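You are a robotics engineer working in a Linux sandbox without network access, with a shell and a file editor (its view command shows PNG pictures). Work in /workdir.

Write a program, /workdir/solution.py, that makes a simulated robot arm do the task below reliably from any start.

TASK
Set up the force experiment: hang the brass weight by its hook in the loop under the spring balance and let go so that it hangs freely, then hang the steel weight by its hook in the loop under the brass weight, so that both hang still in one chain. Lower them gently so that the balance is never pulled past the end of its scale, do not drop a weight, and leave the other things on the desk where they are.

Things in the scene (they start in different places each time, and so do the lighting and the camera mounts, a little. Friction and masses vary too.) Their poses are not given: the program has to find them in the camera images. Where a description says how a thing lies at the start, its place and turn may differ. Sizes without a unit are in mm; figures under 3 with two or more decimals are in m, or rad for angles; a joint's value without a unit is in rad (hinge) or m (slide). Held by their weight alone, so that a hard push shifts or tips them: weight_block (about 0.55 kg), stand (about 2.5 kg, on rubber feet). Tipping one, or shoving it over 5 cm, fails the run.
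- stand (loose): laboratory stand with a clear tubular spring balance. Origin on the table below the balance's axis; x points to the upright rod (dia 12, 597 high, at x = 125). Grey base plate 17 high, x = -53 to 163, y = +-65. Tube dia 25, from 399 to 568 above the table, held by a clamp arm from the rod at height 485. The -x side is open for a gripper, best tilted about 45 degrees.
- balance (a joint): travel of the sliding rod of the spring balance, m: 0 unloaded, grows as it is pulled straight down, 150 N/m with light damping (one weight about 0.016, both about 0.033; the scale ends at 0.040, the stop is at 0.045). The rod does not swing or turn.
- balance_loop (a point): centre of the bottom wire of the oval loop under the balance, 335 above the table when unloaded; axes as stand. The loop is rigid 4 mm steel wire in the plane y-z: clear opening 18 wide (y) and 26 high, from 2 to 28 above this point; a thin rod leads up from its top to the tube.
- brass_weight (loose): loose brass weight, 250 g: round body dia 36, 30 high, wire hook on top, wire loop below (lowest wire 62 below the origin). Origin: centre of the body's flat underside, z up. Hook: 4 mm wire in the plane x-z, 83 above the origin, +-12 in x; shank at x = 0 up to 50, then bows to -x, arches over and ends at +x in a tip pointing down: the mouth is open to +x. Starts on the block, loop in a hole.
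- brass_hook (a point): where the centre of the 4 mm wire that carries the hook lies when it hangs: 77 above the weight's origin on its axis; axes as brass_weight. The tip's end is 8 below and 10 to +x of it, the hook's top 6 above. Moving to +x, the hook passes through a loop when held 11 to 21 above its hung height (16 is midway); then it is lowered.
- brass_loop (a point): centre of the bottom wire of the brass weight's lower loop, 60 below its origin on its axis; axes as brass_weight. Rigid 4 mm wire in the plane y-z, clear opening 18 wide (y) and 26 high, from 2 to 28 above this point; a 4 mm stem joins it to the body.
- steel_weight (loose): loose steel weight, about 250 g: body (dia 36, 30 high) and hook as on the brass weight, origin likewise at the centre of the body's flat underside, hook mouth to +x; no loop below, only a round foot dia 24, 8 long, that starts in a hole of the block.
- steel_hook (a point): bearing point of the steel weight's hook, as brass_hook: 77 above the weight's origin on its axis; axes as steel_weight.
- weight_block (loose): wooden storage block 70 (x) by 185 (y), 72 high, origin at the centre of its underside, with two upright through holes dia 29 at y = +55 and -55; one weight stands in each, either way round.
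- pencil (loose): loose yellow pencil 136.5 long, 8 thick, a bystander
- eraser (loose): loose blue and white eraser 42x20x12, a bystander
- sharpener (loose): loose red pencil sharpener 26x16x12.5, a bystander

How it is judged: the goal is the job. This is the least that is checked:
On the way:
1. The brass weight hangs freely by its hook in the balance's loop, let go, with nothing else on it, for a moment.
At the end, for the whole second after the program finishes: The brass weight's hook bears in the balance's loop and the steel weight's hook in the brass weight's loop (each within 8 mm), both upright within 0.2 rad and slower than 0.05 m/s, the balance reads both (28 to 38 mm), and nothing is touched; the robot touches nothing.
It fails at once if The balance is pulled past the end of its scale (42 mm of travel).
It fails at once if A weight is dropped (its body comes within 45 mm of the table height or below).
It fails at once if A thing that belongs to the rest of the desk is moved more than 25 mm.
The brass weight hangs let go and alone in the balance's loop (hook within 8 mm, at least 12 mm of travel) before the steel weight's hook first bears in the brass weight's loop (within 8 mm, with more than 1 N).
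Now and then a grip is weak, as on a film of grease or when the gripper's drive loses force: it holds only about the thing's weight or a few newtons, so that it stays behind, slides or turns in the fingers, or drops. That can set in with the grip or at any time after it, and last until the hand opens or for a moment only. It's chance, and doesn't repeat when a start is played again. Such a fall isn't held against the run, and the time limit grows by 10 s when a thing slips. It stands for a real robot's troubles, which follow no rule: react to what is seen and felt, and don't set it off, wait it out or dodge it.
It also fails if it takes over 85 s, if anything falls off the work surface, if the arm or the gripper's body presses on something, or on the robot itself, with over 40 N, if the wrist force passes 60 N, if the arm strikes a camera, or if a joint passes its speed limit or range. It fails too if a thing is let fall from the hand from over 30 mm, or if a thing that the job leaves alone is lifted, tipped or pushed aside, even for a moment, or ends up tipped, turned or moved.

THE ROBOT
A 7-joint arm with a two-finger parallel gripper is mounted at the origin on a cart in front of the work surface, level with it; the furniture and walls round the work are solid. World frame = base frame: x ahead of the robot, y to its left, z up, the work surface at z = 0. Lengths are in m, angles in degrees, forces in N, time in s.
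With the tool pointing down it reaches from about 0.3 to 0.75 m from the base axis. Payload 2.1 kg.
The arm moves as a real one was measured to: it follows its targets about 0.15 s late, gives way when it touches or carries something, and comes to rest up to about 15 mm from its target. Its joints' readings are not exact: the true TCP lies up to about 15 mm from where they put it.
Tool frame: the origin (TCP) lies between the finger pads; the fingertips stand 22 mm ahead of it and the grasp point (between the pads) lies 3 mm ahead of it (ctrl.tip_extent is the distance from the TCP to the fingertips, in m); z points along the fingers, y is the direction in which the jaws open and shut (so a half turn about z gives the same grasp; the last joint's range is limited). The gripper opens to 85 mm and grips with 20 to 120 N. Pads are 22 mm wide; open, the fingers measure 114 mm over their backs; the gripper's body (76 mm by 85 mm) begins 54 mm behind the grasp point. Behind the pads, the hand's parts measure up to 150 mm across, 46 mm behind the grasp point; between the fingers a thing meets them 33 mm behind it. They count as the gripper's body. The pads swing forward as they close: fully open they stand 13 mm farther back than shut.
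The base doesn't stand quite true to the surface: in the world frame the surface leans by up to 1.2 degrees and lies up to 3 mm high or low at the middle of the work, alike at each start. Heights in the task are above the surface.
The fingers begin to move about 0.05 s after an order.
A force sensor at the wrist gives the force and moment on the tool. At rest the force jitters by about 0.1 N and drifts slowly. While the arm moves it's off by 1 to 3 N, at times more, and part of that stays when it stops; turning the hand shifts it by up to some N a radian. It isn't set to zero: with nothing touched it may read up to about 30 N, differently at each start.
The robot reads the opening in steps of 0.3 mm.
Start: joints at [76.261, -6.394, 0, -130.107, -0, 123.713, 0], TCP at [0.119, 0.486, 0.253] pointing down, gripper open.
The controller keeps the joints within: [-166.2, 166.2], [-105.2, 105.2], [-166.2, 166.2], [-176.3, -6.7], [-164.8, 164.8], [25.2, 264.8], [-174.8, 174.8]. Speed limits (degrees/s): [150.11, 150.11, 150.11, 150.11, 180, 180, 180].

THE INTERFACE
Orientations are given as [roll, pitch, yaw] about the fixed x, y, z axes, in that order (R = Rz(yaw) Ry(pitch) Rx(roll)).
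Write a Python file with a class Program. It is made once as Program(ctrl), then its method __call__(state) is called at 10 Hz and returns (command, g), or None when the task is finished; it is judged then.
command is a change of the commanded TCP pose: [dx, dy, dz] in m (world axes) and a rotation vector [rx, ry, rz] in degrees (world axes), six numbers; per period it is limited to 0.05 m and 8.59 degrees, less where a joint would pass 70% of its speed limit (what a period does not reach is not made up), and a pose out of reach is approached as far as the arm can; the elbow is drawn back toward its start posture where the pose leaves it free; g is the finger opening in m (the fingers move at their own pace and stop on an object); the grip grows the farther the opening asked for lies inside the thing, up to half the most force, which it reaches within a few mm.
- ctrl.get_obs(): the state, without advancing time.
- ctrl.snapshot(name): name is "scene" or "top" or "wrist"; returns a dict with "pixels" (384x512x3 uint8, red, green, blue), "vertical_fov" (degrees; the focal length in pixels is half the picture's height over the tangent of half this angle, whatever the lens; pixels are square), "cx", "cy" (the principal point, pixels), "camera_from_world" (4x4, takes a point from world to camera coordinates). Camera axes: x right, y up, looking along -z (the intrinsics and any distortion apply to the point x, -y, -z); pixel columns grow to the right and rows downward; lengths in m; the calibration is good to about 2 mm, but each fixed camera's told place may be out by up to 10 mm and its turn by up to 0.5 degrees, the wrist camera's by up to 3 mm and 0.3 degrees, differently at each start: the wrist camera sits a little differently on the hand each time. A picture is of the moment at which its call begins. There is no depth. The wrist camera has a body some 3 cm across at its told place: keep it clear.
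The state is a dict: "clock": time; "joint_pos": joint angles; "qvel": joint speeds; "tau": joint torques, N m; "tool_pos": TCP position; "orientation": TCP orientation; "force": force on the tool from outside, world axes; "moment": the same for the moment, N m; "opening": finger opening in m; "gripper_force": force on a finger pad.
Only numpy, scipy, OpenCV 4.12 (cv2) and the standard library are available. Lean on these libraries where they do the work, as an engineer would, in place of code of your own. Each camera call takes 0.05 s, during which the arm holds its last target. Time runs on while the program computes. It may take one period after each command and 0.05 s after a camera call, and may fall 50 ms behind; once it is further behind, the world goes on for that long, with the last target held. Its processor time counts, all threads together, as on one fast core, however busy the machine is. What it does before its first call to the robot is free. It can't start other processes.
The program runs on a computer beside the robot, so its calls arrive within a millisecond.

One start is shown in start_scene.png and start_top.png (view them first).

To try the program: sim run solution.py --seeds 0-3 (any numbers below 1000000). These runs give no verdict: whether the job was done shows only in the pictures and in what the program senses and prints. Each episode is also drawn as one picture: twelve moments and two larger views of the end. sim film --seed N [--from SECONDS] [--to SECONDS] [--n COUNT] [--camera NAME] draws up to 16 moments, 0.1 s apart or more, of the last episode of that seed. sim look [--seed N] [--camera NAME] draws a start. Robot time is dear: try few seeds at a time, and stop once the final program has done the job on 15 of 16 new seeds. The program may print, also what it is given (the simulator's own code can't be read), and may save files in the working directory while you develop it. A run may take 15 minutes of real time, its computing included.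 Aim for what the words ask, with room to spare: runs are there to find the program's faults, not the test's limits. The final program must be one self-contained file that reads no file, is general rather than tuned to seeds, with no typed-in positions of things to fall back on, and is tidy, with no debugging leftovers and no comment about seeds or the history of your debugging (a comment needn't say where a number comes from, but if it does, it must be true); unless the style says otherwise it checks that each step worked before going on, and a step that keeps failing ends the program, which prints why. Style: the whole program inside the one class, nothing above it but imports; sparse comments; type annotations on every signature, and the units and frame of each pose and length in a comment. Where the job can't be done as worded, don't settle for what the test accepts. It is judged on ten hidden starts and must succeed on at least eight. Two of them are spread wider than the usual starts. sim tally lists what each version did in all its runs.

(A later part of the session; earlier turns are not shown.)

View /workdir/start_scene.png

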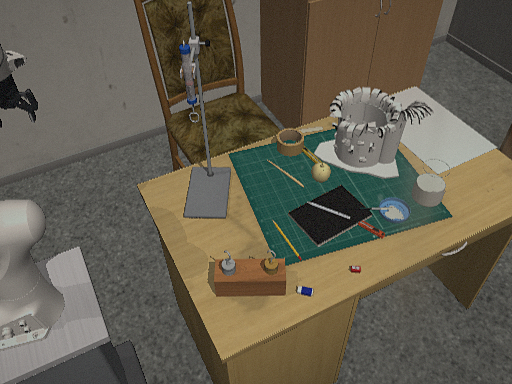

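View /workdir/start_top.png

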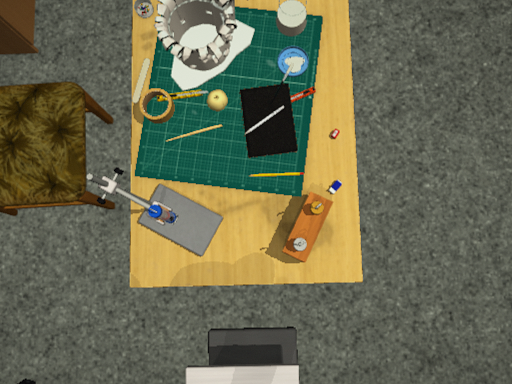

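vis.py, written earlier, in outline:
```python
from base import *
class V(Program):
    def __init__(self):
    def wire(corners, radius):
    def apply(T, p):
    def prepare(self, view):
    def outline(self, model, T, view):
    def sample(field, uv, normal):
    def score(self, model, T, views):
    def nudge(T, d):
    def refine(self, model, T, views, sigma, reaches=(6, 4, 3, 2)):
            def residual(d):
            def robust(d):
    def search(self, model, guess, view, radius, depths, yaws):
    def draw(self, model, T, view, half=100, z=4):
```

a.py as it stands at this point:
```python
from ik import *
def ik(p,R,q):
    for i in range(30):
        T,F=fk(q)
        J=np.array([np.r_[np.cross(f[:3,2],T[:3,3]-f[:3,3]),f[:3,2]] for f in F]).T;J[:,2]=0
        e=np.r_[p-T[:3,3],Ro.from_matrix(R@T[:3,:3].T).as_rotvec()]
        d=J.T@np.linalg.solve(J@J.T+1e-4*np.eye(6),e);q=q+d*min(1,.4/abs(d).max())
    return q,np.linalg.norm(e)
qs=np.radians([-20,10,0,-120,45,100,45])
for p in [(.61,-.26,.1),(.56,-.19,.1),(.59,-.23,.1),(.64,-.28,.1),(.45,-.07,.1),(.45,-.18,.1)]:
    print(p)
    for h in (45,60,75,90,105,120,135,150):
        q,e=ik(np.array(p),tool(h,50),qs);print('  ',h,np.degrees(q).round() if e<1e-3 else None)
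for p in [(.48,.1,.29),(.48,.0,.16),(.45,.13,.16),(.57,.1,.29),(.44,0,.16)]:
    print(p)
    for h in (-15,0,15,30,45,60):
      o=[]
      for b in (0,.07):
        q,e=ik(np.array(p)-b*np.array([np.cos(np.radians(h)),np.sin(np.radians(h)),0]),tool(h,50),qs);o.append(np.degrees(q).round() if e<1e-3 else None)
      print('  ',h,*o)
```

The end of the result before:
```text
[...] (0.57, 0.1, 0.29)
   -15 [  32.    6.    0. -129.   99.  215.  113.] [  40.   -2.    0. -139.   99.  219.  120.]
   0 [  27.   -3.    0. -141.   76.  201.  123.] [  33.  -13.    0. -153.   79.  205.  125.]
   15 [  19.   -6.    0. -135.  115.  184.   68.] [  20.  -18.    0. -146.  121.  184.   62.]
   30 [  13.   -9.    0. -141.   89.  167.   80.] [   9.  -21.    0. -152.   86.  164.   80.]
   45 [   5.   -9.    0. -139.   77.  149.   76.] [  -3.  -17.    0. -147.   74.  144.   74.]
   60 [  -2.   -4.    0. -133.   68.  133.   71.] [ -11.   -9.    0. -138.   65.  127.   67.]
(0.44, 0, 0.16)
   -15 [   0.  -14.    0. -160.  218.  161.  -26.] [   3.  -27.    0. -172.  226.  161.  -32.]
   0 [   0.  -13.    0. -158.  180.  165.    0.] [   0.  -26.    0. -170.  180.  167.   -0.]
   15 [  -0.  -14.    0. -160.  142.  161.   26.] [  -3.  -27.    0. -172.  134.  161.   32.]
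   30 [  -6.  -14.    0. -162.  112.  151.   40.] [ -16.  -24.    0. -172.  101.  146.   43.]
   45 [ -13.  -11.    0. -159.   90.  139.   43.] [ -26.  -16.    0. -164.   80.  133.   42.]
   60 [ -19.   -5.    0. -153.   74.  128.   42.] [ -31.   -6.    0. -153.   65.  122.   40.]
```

```bash
cd /workdir; cat > t5.py <<'E'
from vis import *
import pickle
np.set_printoptions(precision=2,suppress=True,linewidth=200)
s=V();out=[]
for k in range(12):
    d=pickle.load(open(f'd/p{k}.pkl','rb'));st=d['st'];v=s.prepare(d['wrist'])
    H=np.eye(4);H[:3,:3]=Rotation.from_euler('xyz',st['orientation'],degrees=True).as_matrix();H[:3,3]=st['tool_pos']
    im=cv2.resize(cv2.convertScaleAbs(v['pixels'][240:,:400],alpha=2),None,fx=1.6,fy=1.6)[...,::-1].copy()
    for y in(-42.7,42.7):
        P=s.project(v,s.apply(H,np.array([(-11,y,-28),(-11,y,9),(11,y,9),(11,y,-28)])/1000))
        cv2.polylines(im,[((P-(0,240))*1.6).round().astype(np.int32)],False,(0,0,255))
    out.append(im)
cv2.imwrite('t.png',np.vstack([np.hstack(out[i:i+3]) for i in (0,3,6,9)]))
E
python3 t5.py
```

View /workdir/t.png

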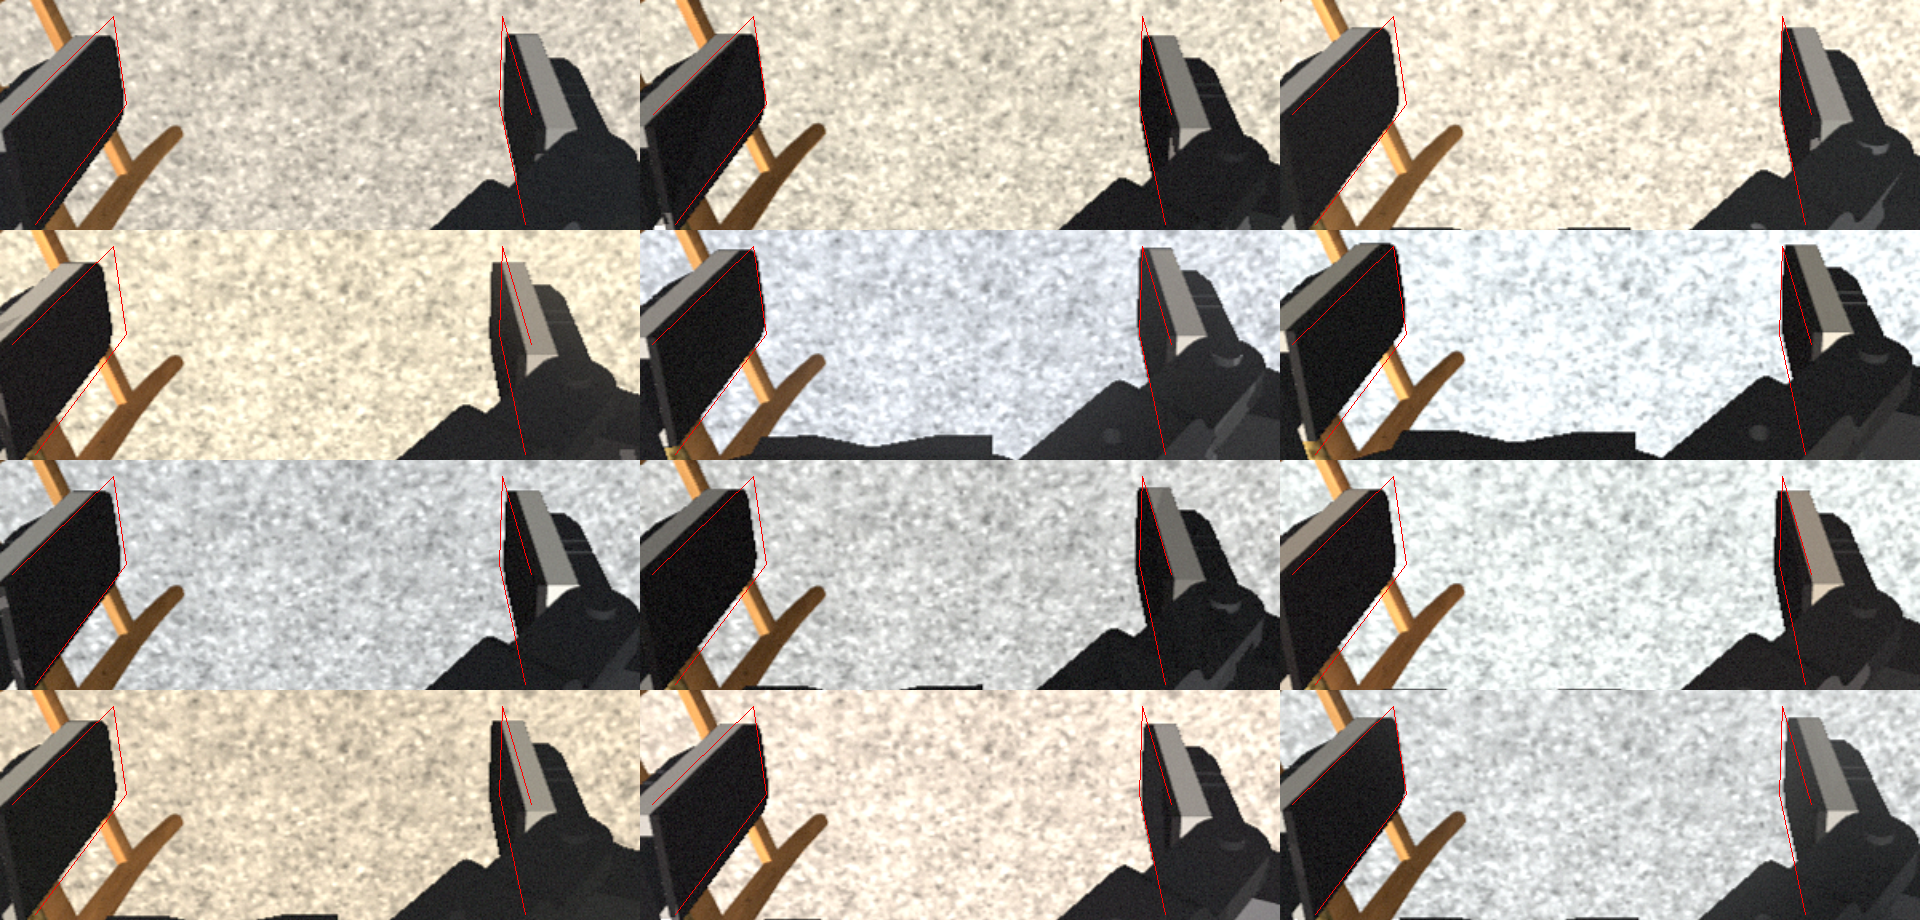

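```bash
cd /workdir; cat > solution.py <<'E'
from collections.abc import Generator, Sequence
from typing import Any

import cv2
import numpy as np
from scipy.interpolate import CubicSpline
from scipy.optimize import least_squares
from scipy.spatial.transform import Rotation, RotationSpline


class Program:
    """Hangs the brass weight on the spring balance and the steel weight under it.

    Lengths are in m and angles in degrees unless noted. A pose is a 4x4 matrix in the world
    frame unless noted. A loop's frame has its origin in the bottom wire, x through the
    opening and z up. A model is a list of wire samples: position, tangent and radius.
    """

    Steps = Generator[tuple[np.ndarray, float], None, Any]

    UP = np.array([0.0, 0.0, 1.0])  # world frame
    BLOCK_TOP = 0.072  # m above the table
    LOOP_HEIGHT = 0.335  # m above the table, unloaded
    BEARING = np.array([0.0, 0.0, 0.077])  # m, weight frame
    LOWER_LOOP = np.array([0.0, 0.0, -0.060])  # m, brass weight frame
    GRIP_HEIGHT = 0.021  # m, weight frame: where the tool axis crosses the weight's axis
    GRIP_AHEAD = 0.008  # m, tool frame: the same point, along z
    THREAD_HEIGHT = 0.016  # m above the hung height
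    STRETCH = 0.0163  # m of balance travel per weight
    TILT = 50.0  # degrees of the tool axis from straight down
    OPEN = 0.085  # m between the pads
    # Links as (a in m, d in m, alpha in degrees), each in the frame of the link before it.
    LINKS = ((0, 0.333, 0), (0, 0, -90), (0, 0.316, 90), (0.0825, 0, 90),
             (-0.0825, 0.384, -90), (0, 0, 90), (0.088, 0.2584, 90))

    def __init__(self, ctrl: Any) -> None:
        self.ctrl = ctrl
        self.state: dict = {}
        self.grip = self.OPEN
        self.aims: list[np.ndarray] = []  # TCP poses aimed at, newest last
        self.camera_shift = np.zeros(3)  # m, tool frame: true minus told place of the wrist camera
        self.held = np.eye(4)  # pose of the gripped weight, tool frame
        self.script = self.run()

        # Corners in mm, in the frames of the weight, the loop and the tool.
        arch = [(-10 * np.cos(a), 0, 71 + 10 * np.sin(a)) for a in np.radians(range(30, 181, 30))]
        self.hook = self.wire([(0, 0, 36), (0, 0, 50), (-8.4, 0, 58.6), (-10, 0, 68.6), *arch], 2)
        rims = [self.wire([(r * np.cos(a), r * np.sin(a), z) for a in np.radians(range(0, 361, 6))], 0)
                for r, z in ((17.5, 29), (18, 0))]
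        self.body = np.vstack([*rims, self.wire([(0, 0, 1), (0, 0, 29)], 18)])
        self.weight = np.vstack([self.body, self.hook])
        half = np.array([(0, 0, 0), (0, 7.1, 2.5), (0, 11, 9), (0, 11, 21), (0, 7.1, 27.5), (0, 0, 30)])
        self.loop = np.vstack([self.wire(half, 2), self.wire(half * (1, -1, 1), 2),
                               self.wire([(0, 0, 32), (0, 0, 52)], 2)])
        pad = np.array([[(-7, 42.7, 7), (9, 42.7, 7)], [(11, 42.7, 4), (11, 42.7, -14)],
                        [(-11, 44, 7), (-11, 49, 7)], [(-11, 50, 4), (-11, 50, -20)]])
        self.pads = np.vstack([self.wire(edge * (1, side, 1), 0) for edge in pad for side in (1, -1)])

    def __call__(self, state: dict) -> tuple[np.ndarray, float] | None:
        self.state = state
        try:
            return next(self.script, None)
        except RuntimeError as error:
            print(f"Stopped: {error}")
            return None

    # The job

    def run(self) -> Steps:
        self.aims = [self.tcp()] * 3
        self.calibrate_wrist()
        self.seats = self.find_block()  # places of the weights' origins
        loop = self.find_stand()
        yield from self.swing_to_block()
        for name in ("brass", "steel"):
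            twist = yield from self.pick(name, loop)
            hung = yield from self.hang(name, loop, twist)
            loop = self.pose(self.apply(hung, self.LOWER_LOOP), self.yaw(hung))
        yield from self.wait_until_still(hung)

    def swing_to_block(self) -> Steps:
        start, end = self.azimuth(self.tcp()[:3, 3]), self.azimuth(self.seats["brass"])
        path = []
        for share, radius, tilt in ((0.22, 0.33, 0), (0.55, 0.29, 0), (1.0, 0.32, 20)):  # m from the base axis
            azimuth = start + share * (end - start)
            place = radius * self.direction(azimuth) + 0.3 * self.UP
            path.append(self.hand(place, azimuth + 180 - 60 * share, tilt))
        yield from self.move(*path, self.look_pose(self.seats["brass"], end + 80), speed=0.4, turn=70)

    def look_pose(self, seat: np.ndarray, heading: float) -> np.ndarray:
        return self.hand(seat - 0.06 * self.direction(heading) + 0.07 * self.UP, heading, self.TILT)

    def grasp_pose(self, seat: np.ndarray, heading: float, standoff: float = 0.0) -> np.ndarray:
        place = seat + (self.GRIP_HEIGHT + standoff) * self.UP - 0.6 * standoff * self.direction(heading)
        return self.nudge(self.hand(place, heading, self.TILT), [0, 0, -self.GRIP_AHEAD])

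    def find_weight(self, name: str) -> Steps:
        """Returns the pose of a weight on the block, looking again until its mouth's side is plain."""
        seat = self.seats[name]
        yaws = np.arange(0, 360, 5)
        votes = np.zeros(len(yaws))
        for turn in (80, 55, 105):
            yield from self.reach(self.look_pose(seat, self.azimuth(seat) + turn), tolerance=0.006)
            view = self.look()
            body, score = self.locate(self.body, self.pose(seat), view, 0.03, (0.005, 0.005, 1e-6))
            if score < 0.4:
                continue
            seat = body[:3, 3]
            votes += [self.score(self.hook, self.pose(seat, yaw), view) for yaw in yaws]
            best = yaws[votes.argmax()]
            rival = votes[abs(self.wrap(yaws - best)) > 60].max()
            weight, score = self.refine(self.weight, self.pose(seat, best), view, 0.01, (0.02, 0.02, 0.2))
            if score > 0.5 and votes.max() - rival > 0.12:
                return weight
        raise RuntimeError(f"cannot make out the {name} weight on the block")

    def plan_grasp(self, name: str, weight: np.ndarray, loop: np.ndarray) -> tuple[float, float]:
        """Returns the hand's heading at the block and the hook's yaw wanted relative to it."""
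        seat = weight[:3, 3]
        others = [place for other, place in self.seats.items() if other != name]
        headings = [h for h in self.azimuth(seat) + np.arange(55, 160, 4)
                    if self.reachable(self.grasp_pose(seat, h, 0.04)) and all(self.clears(seat, h, o) for o in others)]
        if not headings:
            raise RuntimeError(f"the {name} weight is out of reach")
        widest = min(self.wrap(self.yaw(loop) - self.azimuth(loop[:3, 3])) - 28, 40)
        wanted = min(0.0, widest)
        heading = min(headings, key=lambda h: abs(self.wrap(self.yaw(weight) - h - wanted)))
        return heading, widest

    def clears(self, seat: np.ndarray, heading: float, other: np.ndarray) -> bool:
        hook = self.apply(np.linalg.inv(self.grasp_pose(seat, heading)), other + 0.072 * self.UP)
        boxes = (((0, 0, -0.03), (0.02, 0.075, 0.04)), ((0, 0, -0.15), (0.04, 0.045, 0.1)))  # m, tool frame
        return all(np.linalg.norm(np.maximum(abs(hook - c) - h, 0)) > 0.024 for c, h in boxes)

    def grasp(self, weight: np.ndarray, heading: float) -> Steps:
        """Closes the fingers on a standing weight; returns whether they hold it."""
        for standoff in (0.04, 0.008):
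            yield from self.reach(self.grasp_pose(weight[:3, 3], heading, standoff), tolerance=0.003, speed=0.1)
            seen, score = self.locate(self.weight, weight, self.look(), 0.012, (0.02, 0.02, 0.1))
            if score < 0.45:
                return False
            weight = seen
        yield from self.reach(self.grasp_pose(weight[:3, 3], heading), tolerance=0.001, speed=0.03)
        self.held = np.linalg.inv(self.tcp()) @ weight
        yield from self.set_fingers(0.042, 0.4)
        yield from self.set_fingers(0.026, 0.5)
        yield from self.wait(0.2)
        return self.measure_held(self.look()) < 0.006

    def pick(self, name: str, loop: np.ndarray) -> Steps:
        """Lifts a weight clear of the block; returns the yaw to give it relative to the loop."""
        for _ in range(4):
            weight = yield from self.find_weight(name)
            heading, widest = self.plan_grasp(name, weight, loop)
            offset = self.wrap(self.yaw(weight) - heading)
            if not (yield from self.grasp(weight, heading)):
                yield from self.let_go(0.6, 1.0)
                continue
            seated = self.tcp()
            if not -30 < offset < min(widest + 12, 45):
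                turn = np.clip(min(widest, 15) - offset, -60, 60)
                yield from self.turn_in_hole(turn)
                self.seats[name] = (self.tcp() @ self.held)[:3, 3]
                yield from self.let_go(0.6, 1.0)
                continue
            yield from self.move(self.shifted(seated, 0.015 * self.UP), speed=0.03, steer=True)
            if self.measure_held(self.look()) > 0.003:
                yield from self.move(seated, speed=0.03, steer=True)
                yield from self.let_go(0.6, 1.0)
                continue
            depth = 0.075 if name == "brass" else 0.03
            yield from self.move(self.shifted(seated, depth * self.UP), speed=0.06, steer=True)
            return max(offset - widest, 0.0)
        raise RuntimeError(f"cannot pick up the {name} weight")

    def turn_in_hole(self, angle: float) -> Steps:
        weight = self.tcp() @ self.held
        path = [self.nudge(weight, [0, 0, 0, 0, 0, np.radians(angle * s)]) @ np.linalg.inv(self.held)
                for s in (0.25, 0.5, 0.75, 1.0)]
        yield from self.move(*path, turn=30, steer=True)

    def let_go(self, back: float, up: float) -> Steps:
        yield from self.set_fingers(self.OPEN, 0.5)
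        away = 0.05 * (up * self.UP - back * self.direction(self.azimuth(self.tcp()[:3, 2])))
        yield from self.move(self.shifted(self.aims[-1], away), speed=0.1)

    def carry_pose(self, loop: np.ndarray, twist: float, back: float, up: float) -> np.ndarray:
        """TCP pose that holds the weight upright with its bearing point `back` and `up` from the loop."""
        yaw = self.yaw(loop) + twist
        place = loop[:3, 3] - back * self.direction(yaw) + up * self.UP - self.BEARING
        return self.pose(place, yaw) @ np.linalg.inv(self.held)

    def measure_held(self, view: dict) -> float:
        """Updates the gripped weight's pose; returns how far its hook has moved in the hand."""
        if self.state["opening"] < 0.03:
            return np.inf
        expected = view["tcp"] @ self.held
        weight, score = self.refine(self.weight, expected, view, 0.003, (0.03, 0.03, 0.1))
        if score < 0.45:
            weight, score = self.locate(self.weight, expected, view, 0.02, (0.1, 0.1, 0.2))
        if score < 0.4:
            return np.inf
        self.held = np.linalg.inv(view["tcp"]) @ weight
        return float(np.linalg.norm(self.apply(weight, self.BEARING) - self.apply(expected, self.BEARING)))

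    def measure_loop(self, name: str, guess: np.ndarray, radius: float) -> tuple[np.ndarray, bool]:
        view = self.look()
        if self.measure_held(view) == np.inf:
            raise RuntimeError(f"the {name} weight is no longer in the hand")
        self.blank(view, self.hook, view["tcp"] @ self.held)
        swing = (0.02, 0.02, 0.05) if name == "brass" else (0.03, 0.03, 0.2)
        loop, score = self.locate(self.loop, self.pose(guess[:3, 3], self.yaw(guess)), view, radius, swing)
        return (loop, True) if score > 0.33 else (guess, False)

    def hook_offset(self, loop: np.ndarray) -> np.ndarray:
        """The held weight's bearing point in the loop's frame."""
        return self.apply(np.linalg.inv(loop) @ self.tcp() @ self.held, self.BEARING)

    def hang(self, name: str, loop: np.ndarray, twist: float) -> Steps:
        """Hangs the held weight in a loop and lets go; returns the weight's pose."""
        first = self.carry_pose(loop, twist, 0.07, 0.05)
        raised = self.aims[-1].copy()
        raised[2, 3] = max(raised[2, 3] + 0.03, min(first[2, 3], 0.25))
        yield from self.move(raised, self.carry_pose(loop, twist, 0.095, 0.05), first, speed=0.16, turn=40)
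        for attempt in range(3):
            for side, up in ((0, 0.05), (0.025, 0.065), (-0.025, 0.04)):
                yield from self.reach(self.shifted(self.carry_pose(loop, twist, 0.07, up), side * loop[:3, 1]), 0.005)
                loop, seen = self.measure_loop(name, loop, 0.03)
                if seen:
                    break
            else:
                raise RuntimeError(f"cannot find the loop for the {name} weight")
            loop, hooked = yield from self.thread(name, loop, twist)
            if hooked:
                hung = yield from self.release(name)
                del self.seats[name]
                return hung
            for back in (max(-self.hook_offset(loop)[0], 0), 0.04):
                yield from self.reach(self.carry_pose(loop, twist, back, self.THREAD_HEIGHT), 0.002, speed=0.03)
        raise RuntimeError(f"the {name} weight's hook does not take the loop")

    def thread(self, name: str, loop: np.ndarray, twist: float) -> Steps:
        """Passes the hook through the loop and lowers it until the spring carries the weight."""
        for back, tolerance, speed in ((0.032, 0.002, 0.06), (0.022, 0.001, 0.03)):
            yield from self.reach(self.carry_pose(loop, twist, back, self.THREAD_HEIGHT), tolerance, speed)
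            loop, seen = self.measure_loop(name, loop, 0.008)
            if not seen:
                return loop, False
        yield from self.reach(self.carry_pose(loop, twist, 0.018, self.THREAD_HEIGHT), 0.0012, 0.02)
        yield from self.reach(self.carry_pose(loop, twist, 0, self.THREAD_HEIGHT), 0.001, 0.02)
        now, seen = self.measure_loop(name, loop, 0.006)
        if seen and np.linalg.norm(now[:3, 3] - loop[:3, 3]) > 0.005:
            return loop, False
        loop = now
        before = self.state["force"][2]
        yield from self.reach(self.carry_pose(loop, twist, 0, -self.STRETCH), 0.0008, 0.02)
        pulled, seen = self.measure_loop(name, self.shifted(loop, -self.STRETCH * self.UP), 0.012)
        carried = self.state["force"][2] - before
        if seen:
            return loop, loop[2, 3] - pulled[2, 3] > 0.01 and np.linalg.norm(self.hook_offset(pulled)) < 0.005
        return loop, carried > 1.5

    def release(self, name: str) -> Steps:
        hung = self.tcp() @ self.held
        yield from self.set_fingers(0.040, 1.0)
        yield from self.let_go(1.0, 0.2)
        yield from self.wait(0.3)
        hung, score = self.locate(self.weight, hung, self.look(), 0.012, (0.05, 0.05, 0.2))
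        if score < 0.35:
            raise RuntimeError(f"the {name} weight is not seen hanging")
        return hung

    def wait_until_still(self, weight: np.ndarray) -> Steps:
        calm, last = 0, self.state["clock"]
        while calm < 6 and self.state["clock"] < 82:
            yield from self.wait(0.1)
            now, _ = self.refine(self.weight, weight, self.look(), 0.005, (0.05, 0.05, 0.1))
            speed = np.linalg.norm(now[:3, 3] - weight[:3, 3]) / (self.state["clock"] - last)
            calm = calm + 1 if speed < 0.015 else 0
            weight, last = now, self.state["clock"]

    # Motion

    def tcp(self) -> np.ndarray:
        pose = self.pose(self.state["tool_pos"])
        pose[:3, :3] = Rotation.from_euler("xyz", self.state["orientation"], degrees=True).as_matrix()
        return pose

    def step(self, aim: np.ndarray, gain: float = 0.0) -> Steps:
        """One period: follows the change of aim and takes up a share of the arm's lasting error."""
        command = self.difference(aim, self.aims[-1]) + gain * self.difference(self.aims[-2], self.tcp())
        self.aims = [*self.aims[-2:], aim]
        yield command, self.grip

    def wait(self, seconds: float) -> Steps:
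        for _ in range(round(seconds * 10)):
            yield from self.step(self.aims[-1])

    def set_fingers(self, opening: float, seconds: float) -> Steps:
        for self.grip in np.linspace(self.grip, opening, round(seconds * 10) + 1)[1:]:
            yield from self.wait(0.1)

    def move(self, *path: np.ndarray, speed: float = 0.2, turn: float = 45.0, steer: bool = False) -> Steps:
        """Moves the TCP smoothly through poses at a mean `speed` (m/s) and `turn` (degrees/s)."""
        poses = np.array([self.aims[-1], *path])
        legs = np.array([self.difference(b, a) for a, b in zip(poses, poses[1:])])
        times = np.maximum(np.linalg.norm(legs[:, :3], axis=1) / speed, np.linalg.norm(legs[:, 3:], axis=1) / turn)
        times = np.r_[0, np.cumsum(times + 1e-3)]
        if times[-1] < 0.01:
            return
        place = CubicSpline(times, poses[:, :3, 3], bc_type="natural")
        attitude = RotationSpline(times, Rotation.from_matrix(poses[:, :3, :3]))
        for u in np.linspace(0, 1, int(times[-1] * 11) + 4)[1:]:
            t = times[-1] * u * u * (3 - 2 * u)
            aim = self.pose(place(t))
            aim[:3, :3] = attitude(t).as_matrix()
            yield from self.step(aim, 0.25 * steer)

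    def reach(self, goal: np.ndarray, tolerance: float, speed: float = 0.15) -> Steps:
        """Moves to a pose and works off the arm's error until the TCP rests within `tolerance`."""
        yield from self.move(goal, speed=speed, steer=speed < 0.07)
        for _ in range(20):
            before = self.tcp()
            yield from self.step(goal, 0.3)
            error = self.difference(goal, self.tcp())
            resting = np.linalg.norm(self.tcp()[:3, 3] - before[:3, 3]) < tolerance / 2
            if resting and np.linalg.norm(error[:3]) < tolerance and np.linalg.norm(error[3:]) < 900 * tolerance:
                return
        if np.linalg.norm(error[:3]) > tolerance + 0.004:
            raise RuntimeError("the arm cannot get to its target")

    def reachable(self, goal: np.ndarray) -> bool:
        """Whether the arm gets to a TCP pose, elbow up, without being stretched out."""
        joints = np.radians([self.azimuth(goal[:3, 3]), 30, 0, -110, 45, 100, 40])
        for _ in range(12):
            frames = [np.eye(4)]
            for (a, d, alpha), q in zip(self.LINKS, joints):
                link = self.nudge(frames[-1], [a, 0, 0, np.radians(alpha), 0, 0])
                frames.append(self.nudge(link, [0, 0, d, 0, 0, q]))
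            error = np.r_[goal[:3, 3] - frames[-1][:3, 3], cv2.Rodrigues(goal[:3, :3] @ frames[-1][:3, :3].T)[0][:, 0]]
            if np.linalg.norm(error) < 1e-3:
                return bool(np.degrees(joints[3]) < -58)
            axes, origins = np.array(frames)[1:, :3, 2], np.array(frames)[1:, :3, 3]
            jacobian = np.hstack([np.cross(axes, origins[-1] - origins), axes]).T * (1, 1, 0, 1, 1, 1, 1)
            joints += np.clip(np.linalg.pinv(jacobian) @ error, -0.4, 0.4)
        return False

    # Fixed cameras

    def plan_view(self, view: dict, centre: Sequence[float], half: int, z: float) -> tuple[np.ndarray, np.ndarray]:
        """Resamples a picture on a level 2 mm grid at height z; returns colours and world points."""
        x, y = np.meshgrid(*(c + 0.002 * np.arange(-half, half + 1) for c in centre[:2]), indexing="ij")
        grid = np.stack([x, y, np.full_like(x, z)], -1)
        rgb = cv2.remap(view["pixels"], self.project(view, grid).astype(np.float32), None, cv2.INTER_LINEAR)
        return rgb.astype(np.float32) + 1, grid

    @staticmethod
    def match_rectangle(mask: np.ndarray, grid: np.ndarray, box: tuple[float, float, float],
                        yaws: np.ndarray) -> tuple[float, np.ndarray, float]:
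        """Best score, place and yaw of a rectangle given as (least x, most x, half width) in its own frame."""
        half = int(np.hypot(box[1], box[2]) / 0.002) + 8
        x, y = np.mgrid[-half:half + 1, -half:half + 1] * 0.002
        best = (-np.inf, grid[0, 0], 0.0)
        for yaw in yaws:
            c, s = np.cos(np.radians(yaw)), np.sin(np.radians(yaw))
            outside = np.maximum.reduce([box[0] - c * x - s * y, c * x + s * y - box[1], abs(c * y - s * x) - box[2]])
            inner, rim = outside < 0, (outside >= 0) & (outside < 0.014)
            kernel = (inner / inner.sum() - rim / rim.sum()).astype(np.float32)
            _, score, _, (j, i) = cv2.minMaxLoc(cv2.matchTemplate(mask.astype(np.float32), kernel, cv2.TM_CCORR))
            if score > best[0]:
                best = (score, grid[i + half, j + half], float(yaw))
        return best

    @staticmethod
    def is_blue(rgb: np.ndarray) -> np.ndarray:
        r, g, b = cv2.split(rgb.astype(np.float32))
        return ((b > 1.7 * r) & (b > 1.25 * g) & (b > 40)).astype(np.uint8)

    def find_block(self) -> dict[str, np.ndarray]:
        top = self.ctrl.snapshot("top")
        place, yaw = np.array([0.5, 0.0]), 0.0  # middle of the arm's reach, where the search is centred
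        for half, turns in ((240, np.arange(0, 180, 12)), (70, np.arange(-9, 10, 1.5))):
            rgb, grid = self.plan_view(top, place, half, self.BLOCK_TOP)
            r, g, b = cv2.split(rgb)
            wood = (g < 0.7 * r) & (b < 0.75 * g) & (r > 40)
            score, place, yaw = self.match_rectangle(wood, grid, (-0.035, 0.035, 0.0925), yaw + turns)
        if score < 0.35:
            raise RuntimeError("cannot find the weight block")
        seats = [place + side * 0.055 * self.direction(yaw + 90) for side in (1, -1)]
        tops = [self.plan_view(top, seat, 5, self.BLOCK_TOP + 0.03)[0] for seat in seats]
        brass = int(np.argmin([np.median(rgb[..., 2] / rgb[..., 0]) for rgb in tops]))
        return {"brass": seats[brass], "steel": seats[1 - brass]}

    def find_stand(self) -> np.ndarray:
        """Pose of the balance's loop, from the tube's blue caps and the grey base plate."""
        top, scene = self.ctrl.snapshot("top"), self.ctrl.snapshot("scene")
        rgb, grid = self.plan_view(top, (0.5, 0.0), 200, 0.565)
        blue = cv2.morphologyEx(self.is_blue(rgb), cv2.MORPH_CLOSE, np.ones((3, 3)))
        count, labels = cv2.connectedComponents(blue)
        blue_in_scene = cv2.findNonZero(self.is_blue(scene["pixels"]))
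        best = (0.4, None)
        for label in range(1, count):
            points = grid[labels == label]
            cap = points.mean(0)
            lower_cap = self.project(scene, [*cap[:2], 0.405])
            if not 40 < len(points) < 400 or np.linalg.norm(blue_in_scene - lower_cap, axis=-1).min() > 25:
                continue
            rgb, floor = self.plan_view(top, cap, 110, 0.017)
            grey, yaw = np.ptp(rgb, axis=2) < 0.28 * rgb.max(2), 0.0
            for turns in (np.arange(0, 360, 10), np.arange(-6, 7)):
                score, place, yaw = self.match_rectangle(grey, floor, (-0.053, 0.163, 0.065), yaw + turns)
            if score > best[0]:
                best = (score, self.pose([*(cap[:2] + place[:2]) / 2, self.LOOP_HEIGHT], yaw))
        if best[1] is None:
            raise RuntimeError("cannot find the stand")
        return best[1]

    # Wrist camera

    def calibrate_wrist(self) -> None:
        view = self.look()
        pads, score = self.locate(self.pads, view["tcp"], view, 0.004, (1e-6, 1e-6, 1e-6))
        if score > 0.4:
            self.camera_shift = -self.apply(np.linalg.inv(view["tcp"]), pads[:3, 3])

    def look(self) -> dict:
        """A wrist picture with its edge tensor, whose two channels hold twice the edge's angle."""
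        self.state = self.ctrl.get_obs()
        view = dict(self.ctrl.snapshot("wrist"), tcp=self.tcp())
        view["camera_from_world"] = view["camera_from_world"] @ self.pose(-view["tcp"][:3, :3] @ self.camera_shift)
        view["eye"] = np.linalg.inv(view["camera_from_world"])[:3, 3]
        image = cv2.GaussianBlur(np.log(view["pixels"].astype(np.float32) + 20), (0, 0), 0.9)
        gx, gy = (cv2.Sobel(image, cv2.CV_32F, *order, scale=0.125) for order in ((1, 0), (0, 1)))
        xx, yy, xy = (cv2.transform(a, np.full((1, 3), 1 / 3)) for a in (gx * gx, gy * gy, gx * gy))
        size = np.sqrt(xx + yy) + 1e-6
        view["edges"] = cv2.merge([(xx - yy) / size, 2 * xy / size])
        view["field"] = view["edges"] / (size + 0.012)[..., None]
        return view

    def blank(self, view: dict, model: np.ndarray, pose: np.ndarray) -> None:
        """Wipes a wire's edges from a view."""
        points = self.apply(pose, model[:, :3])
        radius = 0.002 * self.focal(view) / np.linalg.norm(points - view["eye"], axis=1).min() + 3
        for u, v in self.project(view, points):
            for key in ("edges", "field"):
                cv2.circle(view[key], (round(u), round(v)), round(radius), (0, 0), -1)

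    @staticmethod
    def wire(corners: Sequence, radius: float) -> np.ndarray:
        """Model of a wire from its corners and radius in mm; radius 0 is a plain edge."""
        corners, rows = np.array(corners, float), []
        for a, b in zip(corners, corners[1:]):
            length = np.linalg.norm(b - a)
            count = int(np.ceil(length / (1.2 if 0 < radius < 5 else 2.0)))
            rows += [[*(a + (b - a) * (k + 0.5) / count) / 1000, *(b - a) / length, radius / 1000] for k in range(count)]
        return np.array(rows)

    def outline(self, model: np.ndarray, pose: np.ndarray, view: dict) -> tuple[np.ndarray, np.ndarray, np.ndarray]:
        """Visible outline of a model: points in its own frame, their pixels and their picture normals."""
        eye = (view["eye"] - pose[:3, 3]) @ pose[:3, :3]
        centre, tangent, radius = model[:, :3], model[:, 3:6], model[:, 6]
        side = np.cross(tangent, centre - eye)
        side *= (radius / np.linalg.norm(side, axis=1))[:, None]
        solid = radius > 0
        points, tangent = np.vstack([centre + side, (centre - side)[solid]]), np.vstack([tangent, tangent[solid]])
        ray = points - eye
        ray /= np.linalg.norm(ray, axis=1, keepdims=True)
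        thin = centre[solid & (radius < 0.005)] - eye
        keep = ((thin ** 2).sum(1) - (ray @ thin.T) ** 2).min(1, initial=1) > 0.0018 ** 2
        if radius.max() > 0.005:
            for depth in (0.003, 0.01):
                x, y, z = (points - depth * ray).T
                keep &= (np.hypot(x, y) > 0.0174) | (z < 0) | (z > 0.029)
        points, tangent = points[keep], tangent[keep]
        pixels = self.project(view, self.apply(pose, points))
        along = self.project(view, self.apply(pose, points + 1e-4 * tangent)) - pixels
        return points, pixels, along[:, ::-1] * (1, -1) / np.linalg.norm(along, axis=1, keepdims=True)

    @staticmethod
    def doubled(normals: np.ndarray) -> np.ndarray:
        x, y = normals.T
        return np.stack([x * x - y * y, 2 * x * y], -1)

    def sample(self, field: np.ndarray, pixels: np.ndarray, normals: np.ndarray) -> np.ndarray:
        values = cv2.remap(field, pixels.astype(np.float32), None, cv2.INTER_LINEAR)
        return np.einsum("ijk,ik->ij", values, self.doubled(normals))

    def score(self, model: np.ndarray, pose: np.ndarray, view: dict) -> float:
        """How well the picture's edges follow a model's outline: 0 by chance, 1 at best."""
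        _, pixels, normals = self.outline(model, pose, view)
        values = self.sample(view["field"], pixels[:, None], normals)
        return float(values.sum() / max(np.count_nonzero(values), 0.6 * len(values)))

    def refine(self, model: np.ndarray, pose: np.ndarray, view: dict, slack: float,
               swing: Sequence[float]) -> tuple[np.ndarray, float]:
        """Draws a pose onto the nearest edges; `slack` (m) and `swing` (rad, model axes) are its spread."""
        spread, change = np.array([slack, slack, slack, *swing]), np.zeros(6)

        def residuals(change: np.ndarray, points: np.ndarray, targets: np.ndarray, normals: np.ndarray) -> np.ndarray:
            pixels = self.project(view, self.apply(self.nudge(pose, change * spread), points))
            miss = ((pixels - targets) * normals).sum(1)
            return np.r_[np.sign(miss) * np.sqrt(np.log1p(miss * miss)), 2 * change]

        for reach in (7, 4, 3, 2):  # pixels
            steps = np.arange(-reach, reach + 0.1, 0.25)
            points, pixels, normals = self.outline(model, self.nudge(pose, change * spread), view)
            lines = pixels[:, None] + steps[:, None] * normals[:, None]
            response = self.sample(view["edges"], lines, normals)
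            peak = (response * np.exp(-0.5 * (steps / reach) ** 2)).argmax(1)
            strength = response[np.arange(len(peak)), peak]
            found = np.flatnonzero((peak > 0) & (peak < len(steps) - 1) & (strength > 0.004))
            trust = np.sqrt(strength[found] / (strength[found] + 0.012)) * 4 / reach
            change = least_squares(residuals, change, method="lm", max_nfev=5, args=(
                points[found], lines[found, peak[found]], normals[found] * trust[:, None])).x
        pose = self.nudge(pose, change * spread)
        return pose, self.score(model, pose, view)

    def locate(self, model: np.ndarray, guess: np.ndarray, view: dict, radius: float,
               swing: Sequence[float]) -> tuple[np.ndarray, float]:
        """Searches for a model within `radius` of a guess; returns its pose and score."""
        field = cv2.pyrDown(view["field"])
        camera = view["camera_from_world"]
        ray = guess[:3, 3] - view["eye"]
        distance = np.linalg.norm(ray)
        candidates = []
        for depth in np.linspace(-radius, radius, 2 * int(np.ceil(radius / distance / 0.04)) + 1):
            pose = self.shifted(guess, ray / distance * depth)
            scale = -2 * self.apply(camera, pose[:3, 3])[2] / self.focal(view)  # m per halved pixel
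            margin = int(radius / scale) + 1
            _, pixels, normals = self.outline(model, pose, view)
            cells = np.round(pixels / 2).astype(int)
            low, size = cells.min(0), np.ptp(cells, axis=0) + 1
            kernel = np.zeros((size[1], size[0], 2), np.float32)
            np.add.at(kernel, tuple((cells - low).T[::-1]), self.doubled(normals) / len(normals))
            crop = np.float32([[1, 0, margin - low[0]], [0, 1, margin - low[1]]])
            patch = cv2.warpAffine(field, crop, (size + 2 * margin).tolist(), flags=cv2.INTER_NEAREST)
            _, score, _, (u, v) = cv2.minMaxLoc(cv2.matchTemplate(patch, kernel, cv2.TM_CCORR))
            candidates.append((score, self.shifted(pose, scale * ((u - margin) * camera[0, :3] - (v - margin) * camera[1, :3]))))
        best = np.argsort([score for score, _ in candidates])[-3:]
        fits = [self.refine(model, candidates[k][1], view, 0.01, swing) for k in best]
        return fits[int(np.argmax([score for _, score in fits]))]

    # Geometry

    @staticmethod
    def focal(view: dict) -> float:
        return view["pixels"].shape[0] / 2 / np.tan(np.radians(view["vertical_fov"]) / 2)

    def project(self, view: dict, points: np.ndarray) -> np.ndarray:
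        p = self.apply(view["camera_from_world"], points)
        return (view["cx"], view["cy"]) + self.focal(view) * p[..., :2] / p[..., 2:] * (-1, 1)

    @staticmethod
    def apply(pose: np.ndarray, points: np.ndarray) -> np.ndarray:
        return np.asarray(points) @ pose[:3, :3].T + pose[:3, 3]

    @staticmethod
    def nudge(pose: np.ndarray, change: Sequence[float]) -> np.ndarray:
        """Moves a pose in its own frame by three lengths and, if given, a rotation vector in rad."""
        step = np.eye(4)
        step[:3, 3] = change[:3]
        if len(change) > 3:
            step[:3, :3] = cv2.Rodrigues(np.array(change[3:], float))[0]
        return pose @ step

    def pose(self, place: Sequence[float], yaw: float = 0.0) -> np.ndarray:
        return self.nudge(np.eye(4), [*place, 0, 0, np.radians(yaw)])

    def hand(self, place: np.ndarray, heading: float, tilt: float) -> np.ndarray:
        """TCP pose with the fingers tilted toward `heading` and the camera on the upper side."""
        return self.nudge(self.pose(place, heading), [0, 0, 0, 0, np.radians(180 - tilt), 0])

    def shifted(self, pose: np.ndarray, shift: np.ndarray) -> np.ndarray:
        return self.pose(shift) @ pose

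    @staticmethod
    def difference(a: np.ndarray, b: np.ndarray) -> np.ndarray:
        """Shift and rotation vector, in world axes, that take pose b to pose a."""
        turn = Rotation.from_matrix(a[:3, :3] @ b[:3, :3].T).as_rotvec(degrees=True)
        return np.r_[a[:3, 3] - b[:3, 3], turn]

    @staticmethod
    def direction(yaw: float) -> np.ndarray:
        return np.array([np.cos(np.radians(yaw)), np.sin(np.radians(yaw)), 0.0])

    @staticmethod
    def azimuth(vector: np.ndarray) -> float:
        return float(np.degrees(np.arctan2(vector[1], vector[0])))

    def yaw(self, pose: np.ndarray) -> float:
        return self.azimuth(pose[:3, 0])

    @staticmethod
    def wrap(angle: Any) -> Any:
        return (angle + 180) % 360 - 180
E
cat > t5.py <<'E'
from solution import *
import pickle,time
np.set_printoptions(precision=2,suppress=True,linewidth=200)
class C:
    def snapshot(s,n): return s.d[n]
    def get_obs(s): return s.d['st']
out=[];A=[]
for k in range(12):
    c=C();c.d=pickle.load(open(f'd/p{k}.pkl','rb'));s=Program(c);v=s.look()
    T,sc=s.locate(s.pads,v['tcp'],v,.004,(1e-6,)*3);s.calibrate_wrist();A.append(s.camera_shift)
    t=time.time();L=s.find_stand();B=s.find_block();t1=time.time();s.seats=B
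    print(sc,s.camera_shift*1000,L[:3,3],s.yaw(L),t1-t,s.plan_grasp('brass',s.pose(B['brass'],130),L),time.time()-t1)
    im=cv2.resize(cv2.convertScaleAbs(v['pixels'][240:,:400],alpha=2),None,fx=2.5,fy=2.5)[...,::-1].copy()
    for p in s.outline(s.pads,T,v)[1]: cv2.circle(im,((p-(0,240)+.5)*2.5-.5).round().astype(int).tolist(),1,(0,0,255),-1)
    out.append(im)
print(np.mean(A,0)*1000,np.std(A,0)*1000)
cv2.imwrite('t.png',np.vstack([np.hstack(out[i:i+2]) for i in (0,2,4)]))
E
OMP_NUM_THREADS=1 python3 t5.py
```

View /workdir/t.png

```text
0.7502537318986846 [-2.43  0.34 -0.4 ] [0.51 0.14 0.34] 90.0 0.1477956771850586 (np.float64(112.67207129033956), 40) 0.032738685607910156
0.7378883260346291 [-2.76 -0.55  1.42] [0.56 0.1  0.34] 71.0 0.14101767539978027 (np.float64(86.90196356468655), 32.74087920020065) 0.039745330810546875
0.754418002463794 [-0.68 -0.57  0.04] [0.5  0.03 0.34] 41.0 0.13415169715881348 (np.float64(90.68407768855255), 10.051504356115174) 0.03906846046447754
0.7152736313485105 [-2.08 -2.7  -1.19] [0.58 0.1  0.34] 81.0 0.1418921947479248 (np.float64(81.92213684044569), 40) 0.025182723999023438
0.7372215895000969 [-0.4  -0.63 -3.78] [ 0.51 -0.    0.34] 49.00000000000001 0.1410236358642578 (np.float64(111.59823400120567), 21.114599309617375) 0.030705690383911133
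0.7152288311599312 [ 1.52  0.11 -2.85] [0.51 0.1  0.34] 84.0 0.14170122146606445 (np.float64(83.92638105698647), 40) 0.04458117485046387
0.7163604555524608 [-0.86  0.24  0.58] [0.49 0.1  0.34] 40.0 0.14458322525024414 (np.float64(54.15848300975423), 0.35068522508029787) 0.02549600601196289
0.7220225994626805 [-0.92 -1.51 -1.11] [0.51 0.13 0.34] 37.0 0.14217233657836914 (np.float64(57.85126118457189), -5.502105100309592) 0.02456498146057129
0.7018977121565538 [-1.18 -1.67 -1.07] [0.54 0.14 0.34] 88.0 0.15766406059265137 (np.float64(91.37521797757005), 40) 0.040349483489990234
0.7135899061986304 [-2.68 -2.54 -2.75] [0.5  0.05 0.34] 84.0 0.14164113998413086 (np.float64(56.57973735580833), 40) 0.0250546932220459
0.7053348932813472 [-2.97  0.24 -2.78] [0.49 0.1  0.34] 37.0 0.15144920349121094 (np.float64(126.03104024364998), -2.4332211715160383) 0.028827428817749023
0.7381693576610784 [-0.7   0.53 -0.97] [0.55 0.01 0.34] 67.0 0.15487003326416016 (np.float64(126.70380001523398), 38.40999646684415) 0.028762102127075195
[-1.34 -0.73 -1.24] [1.24 1.08 1.49]
```

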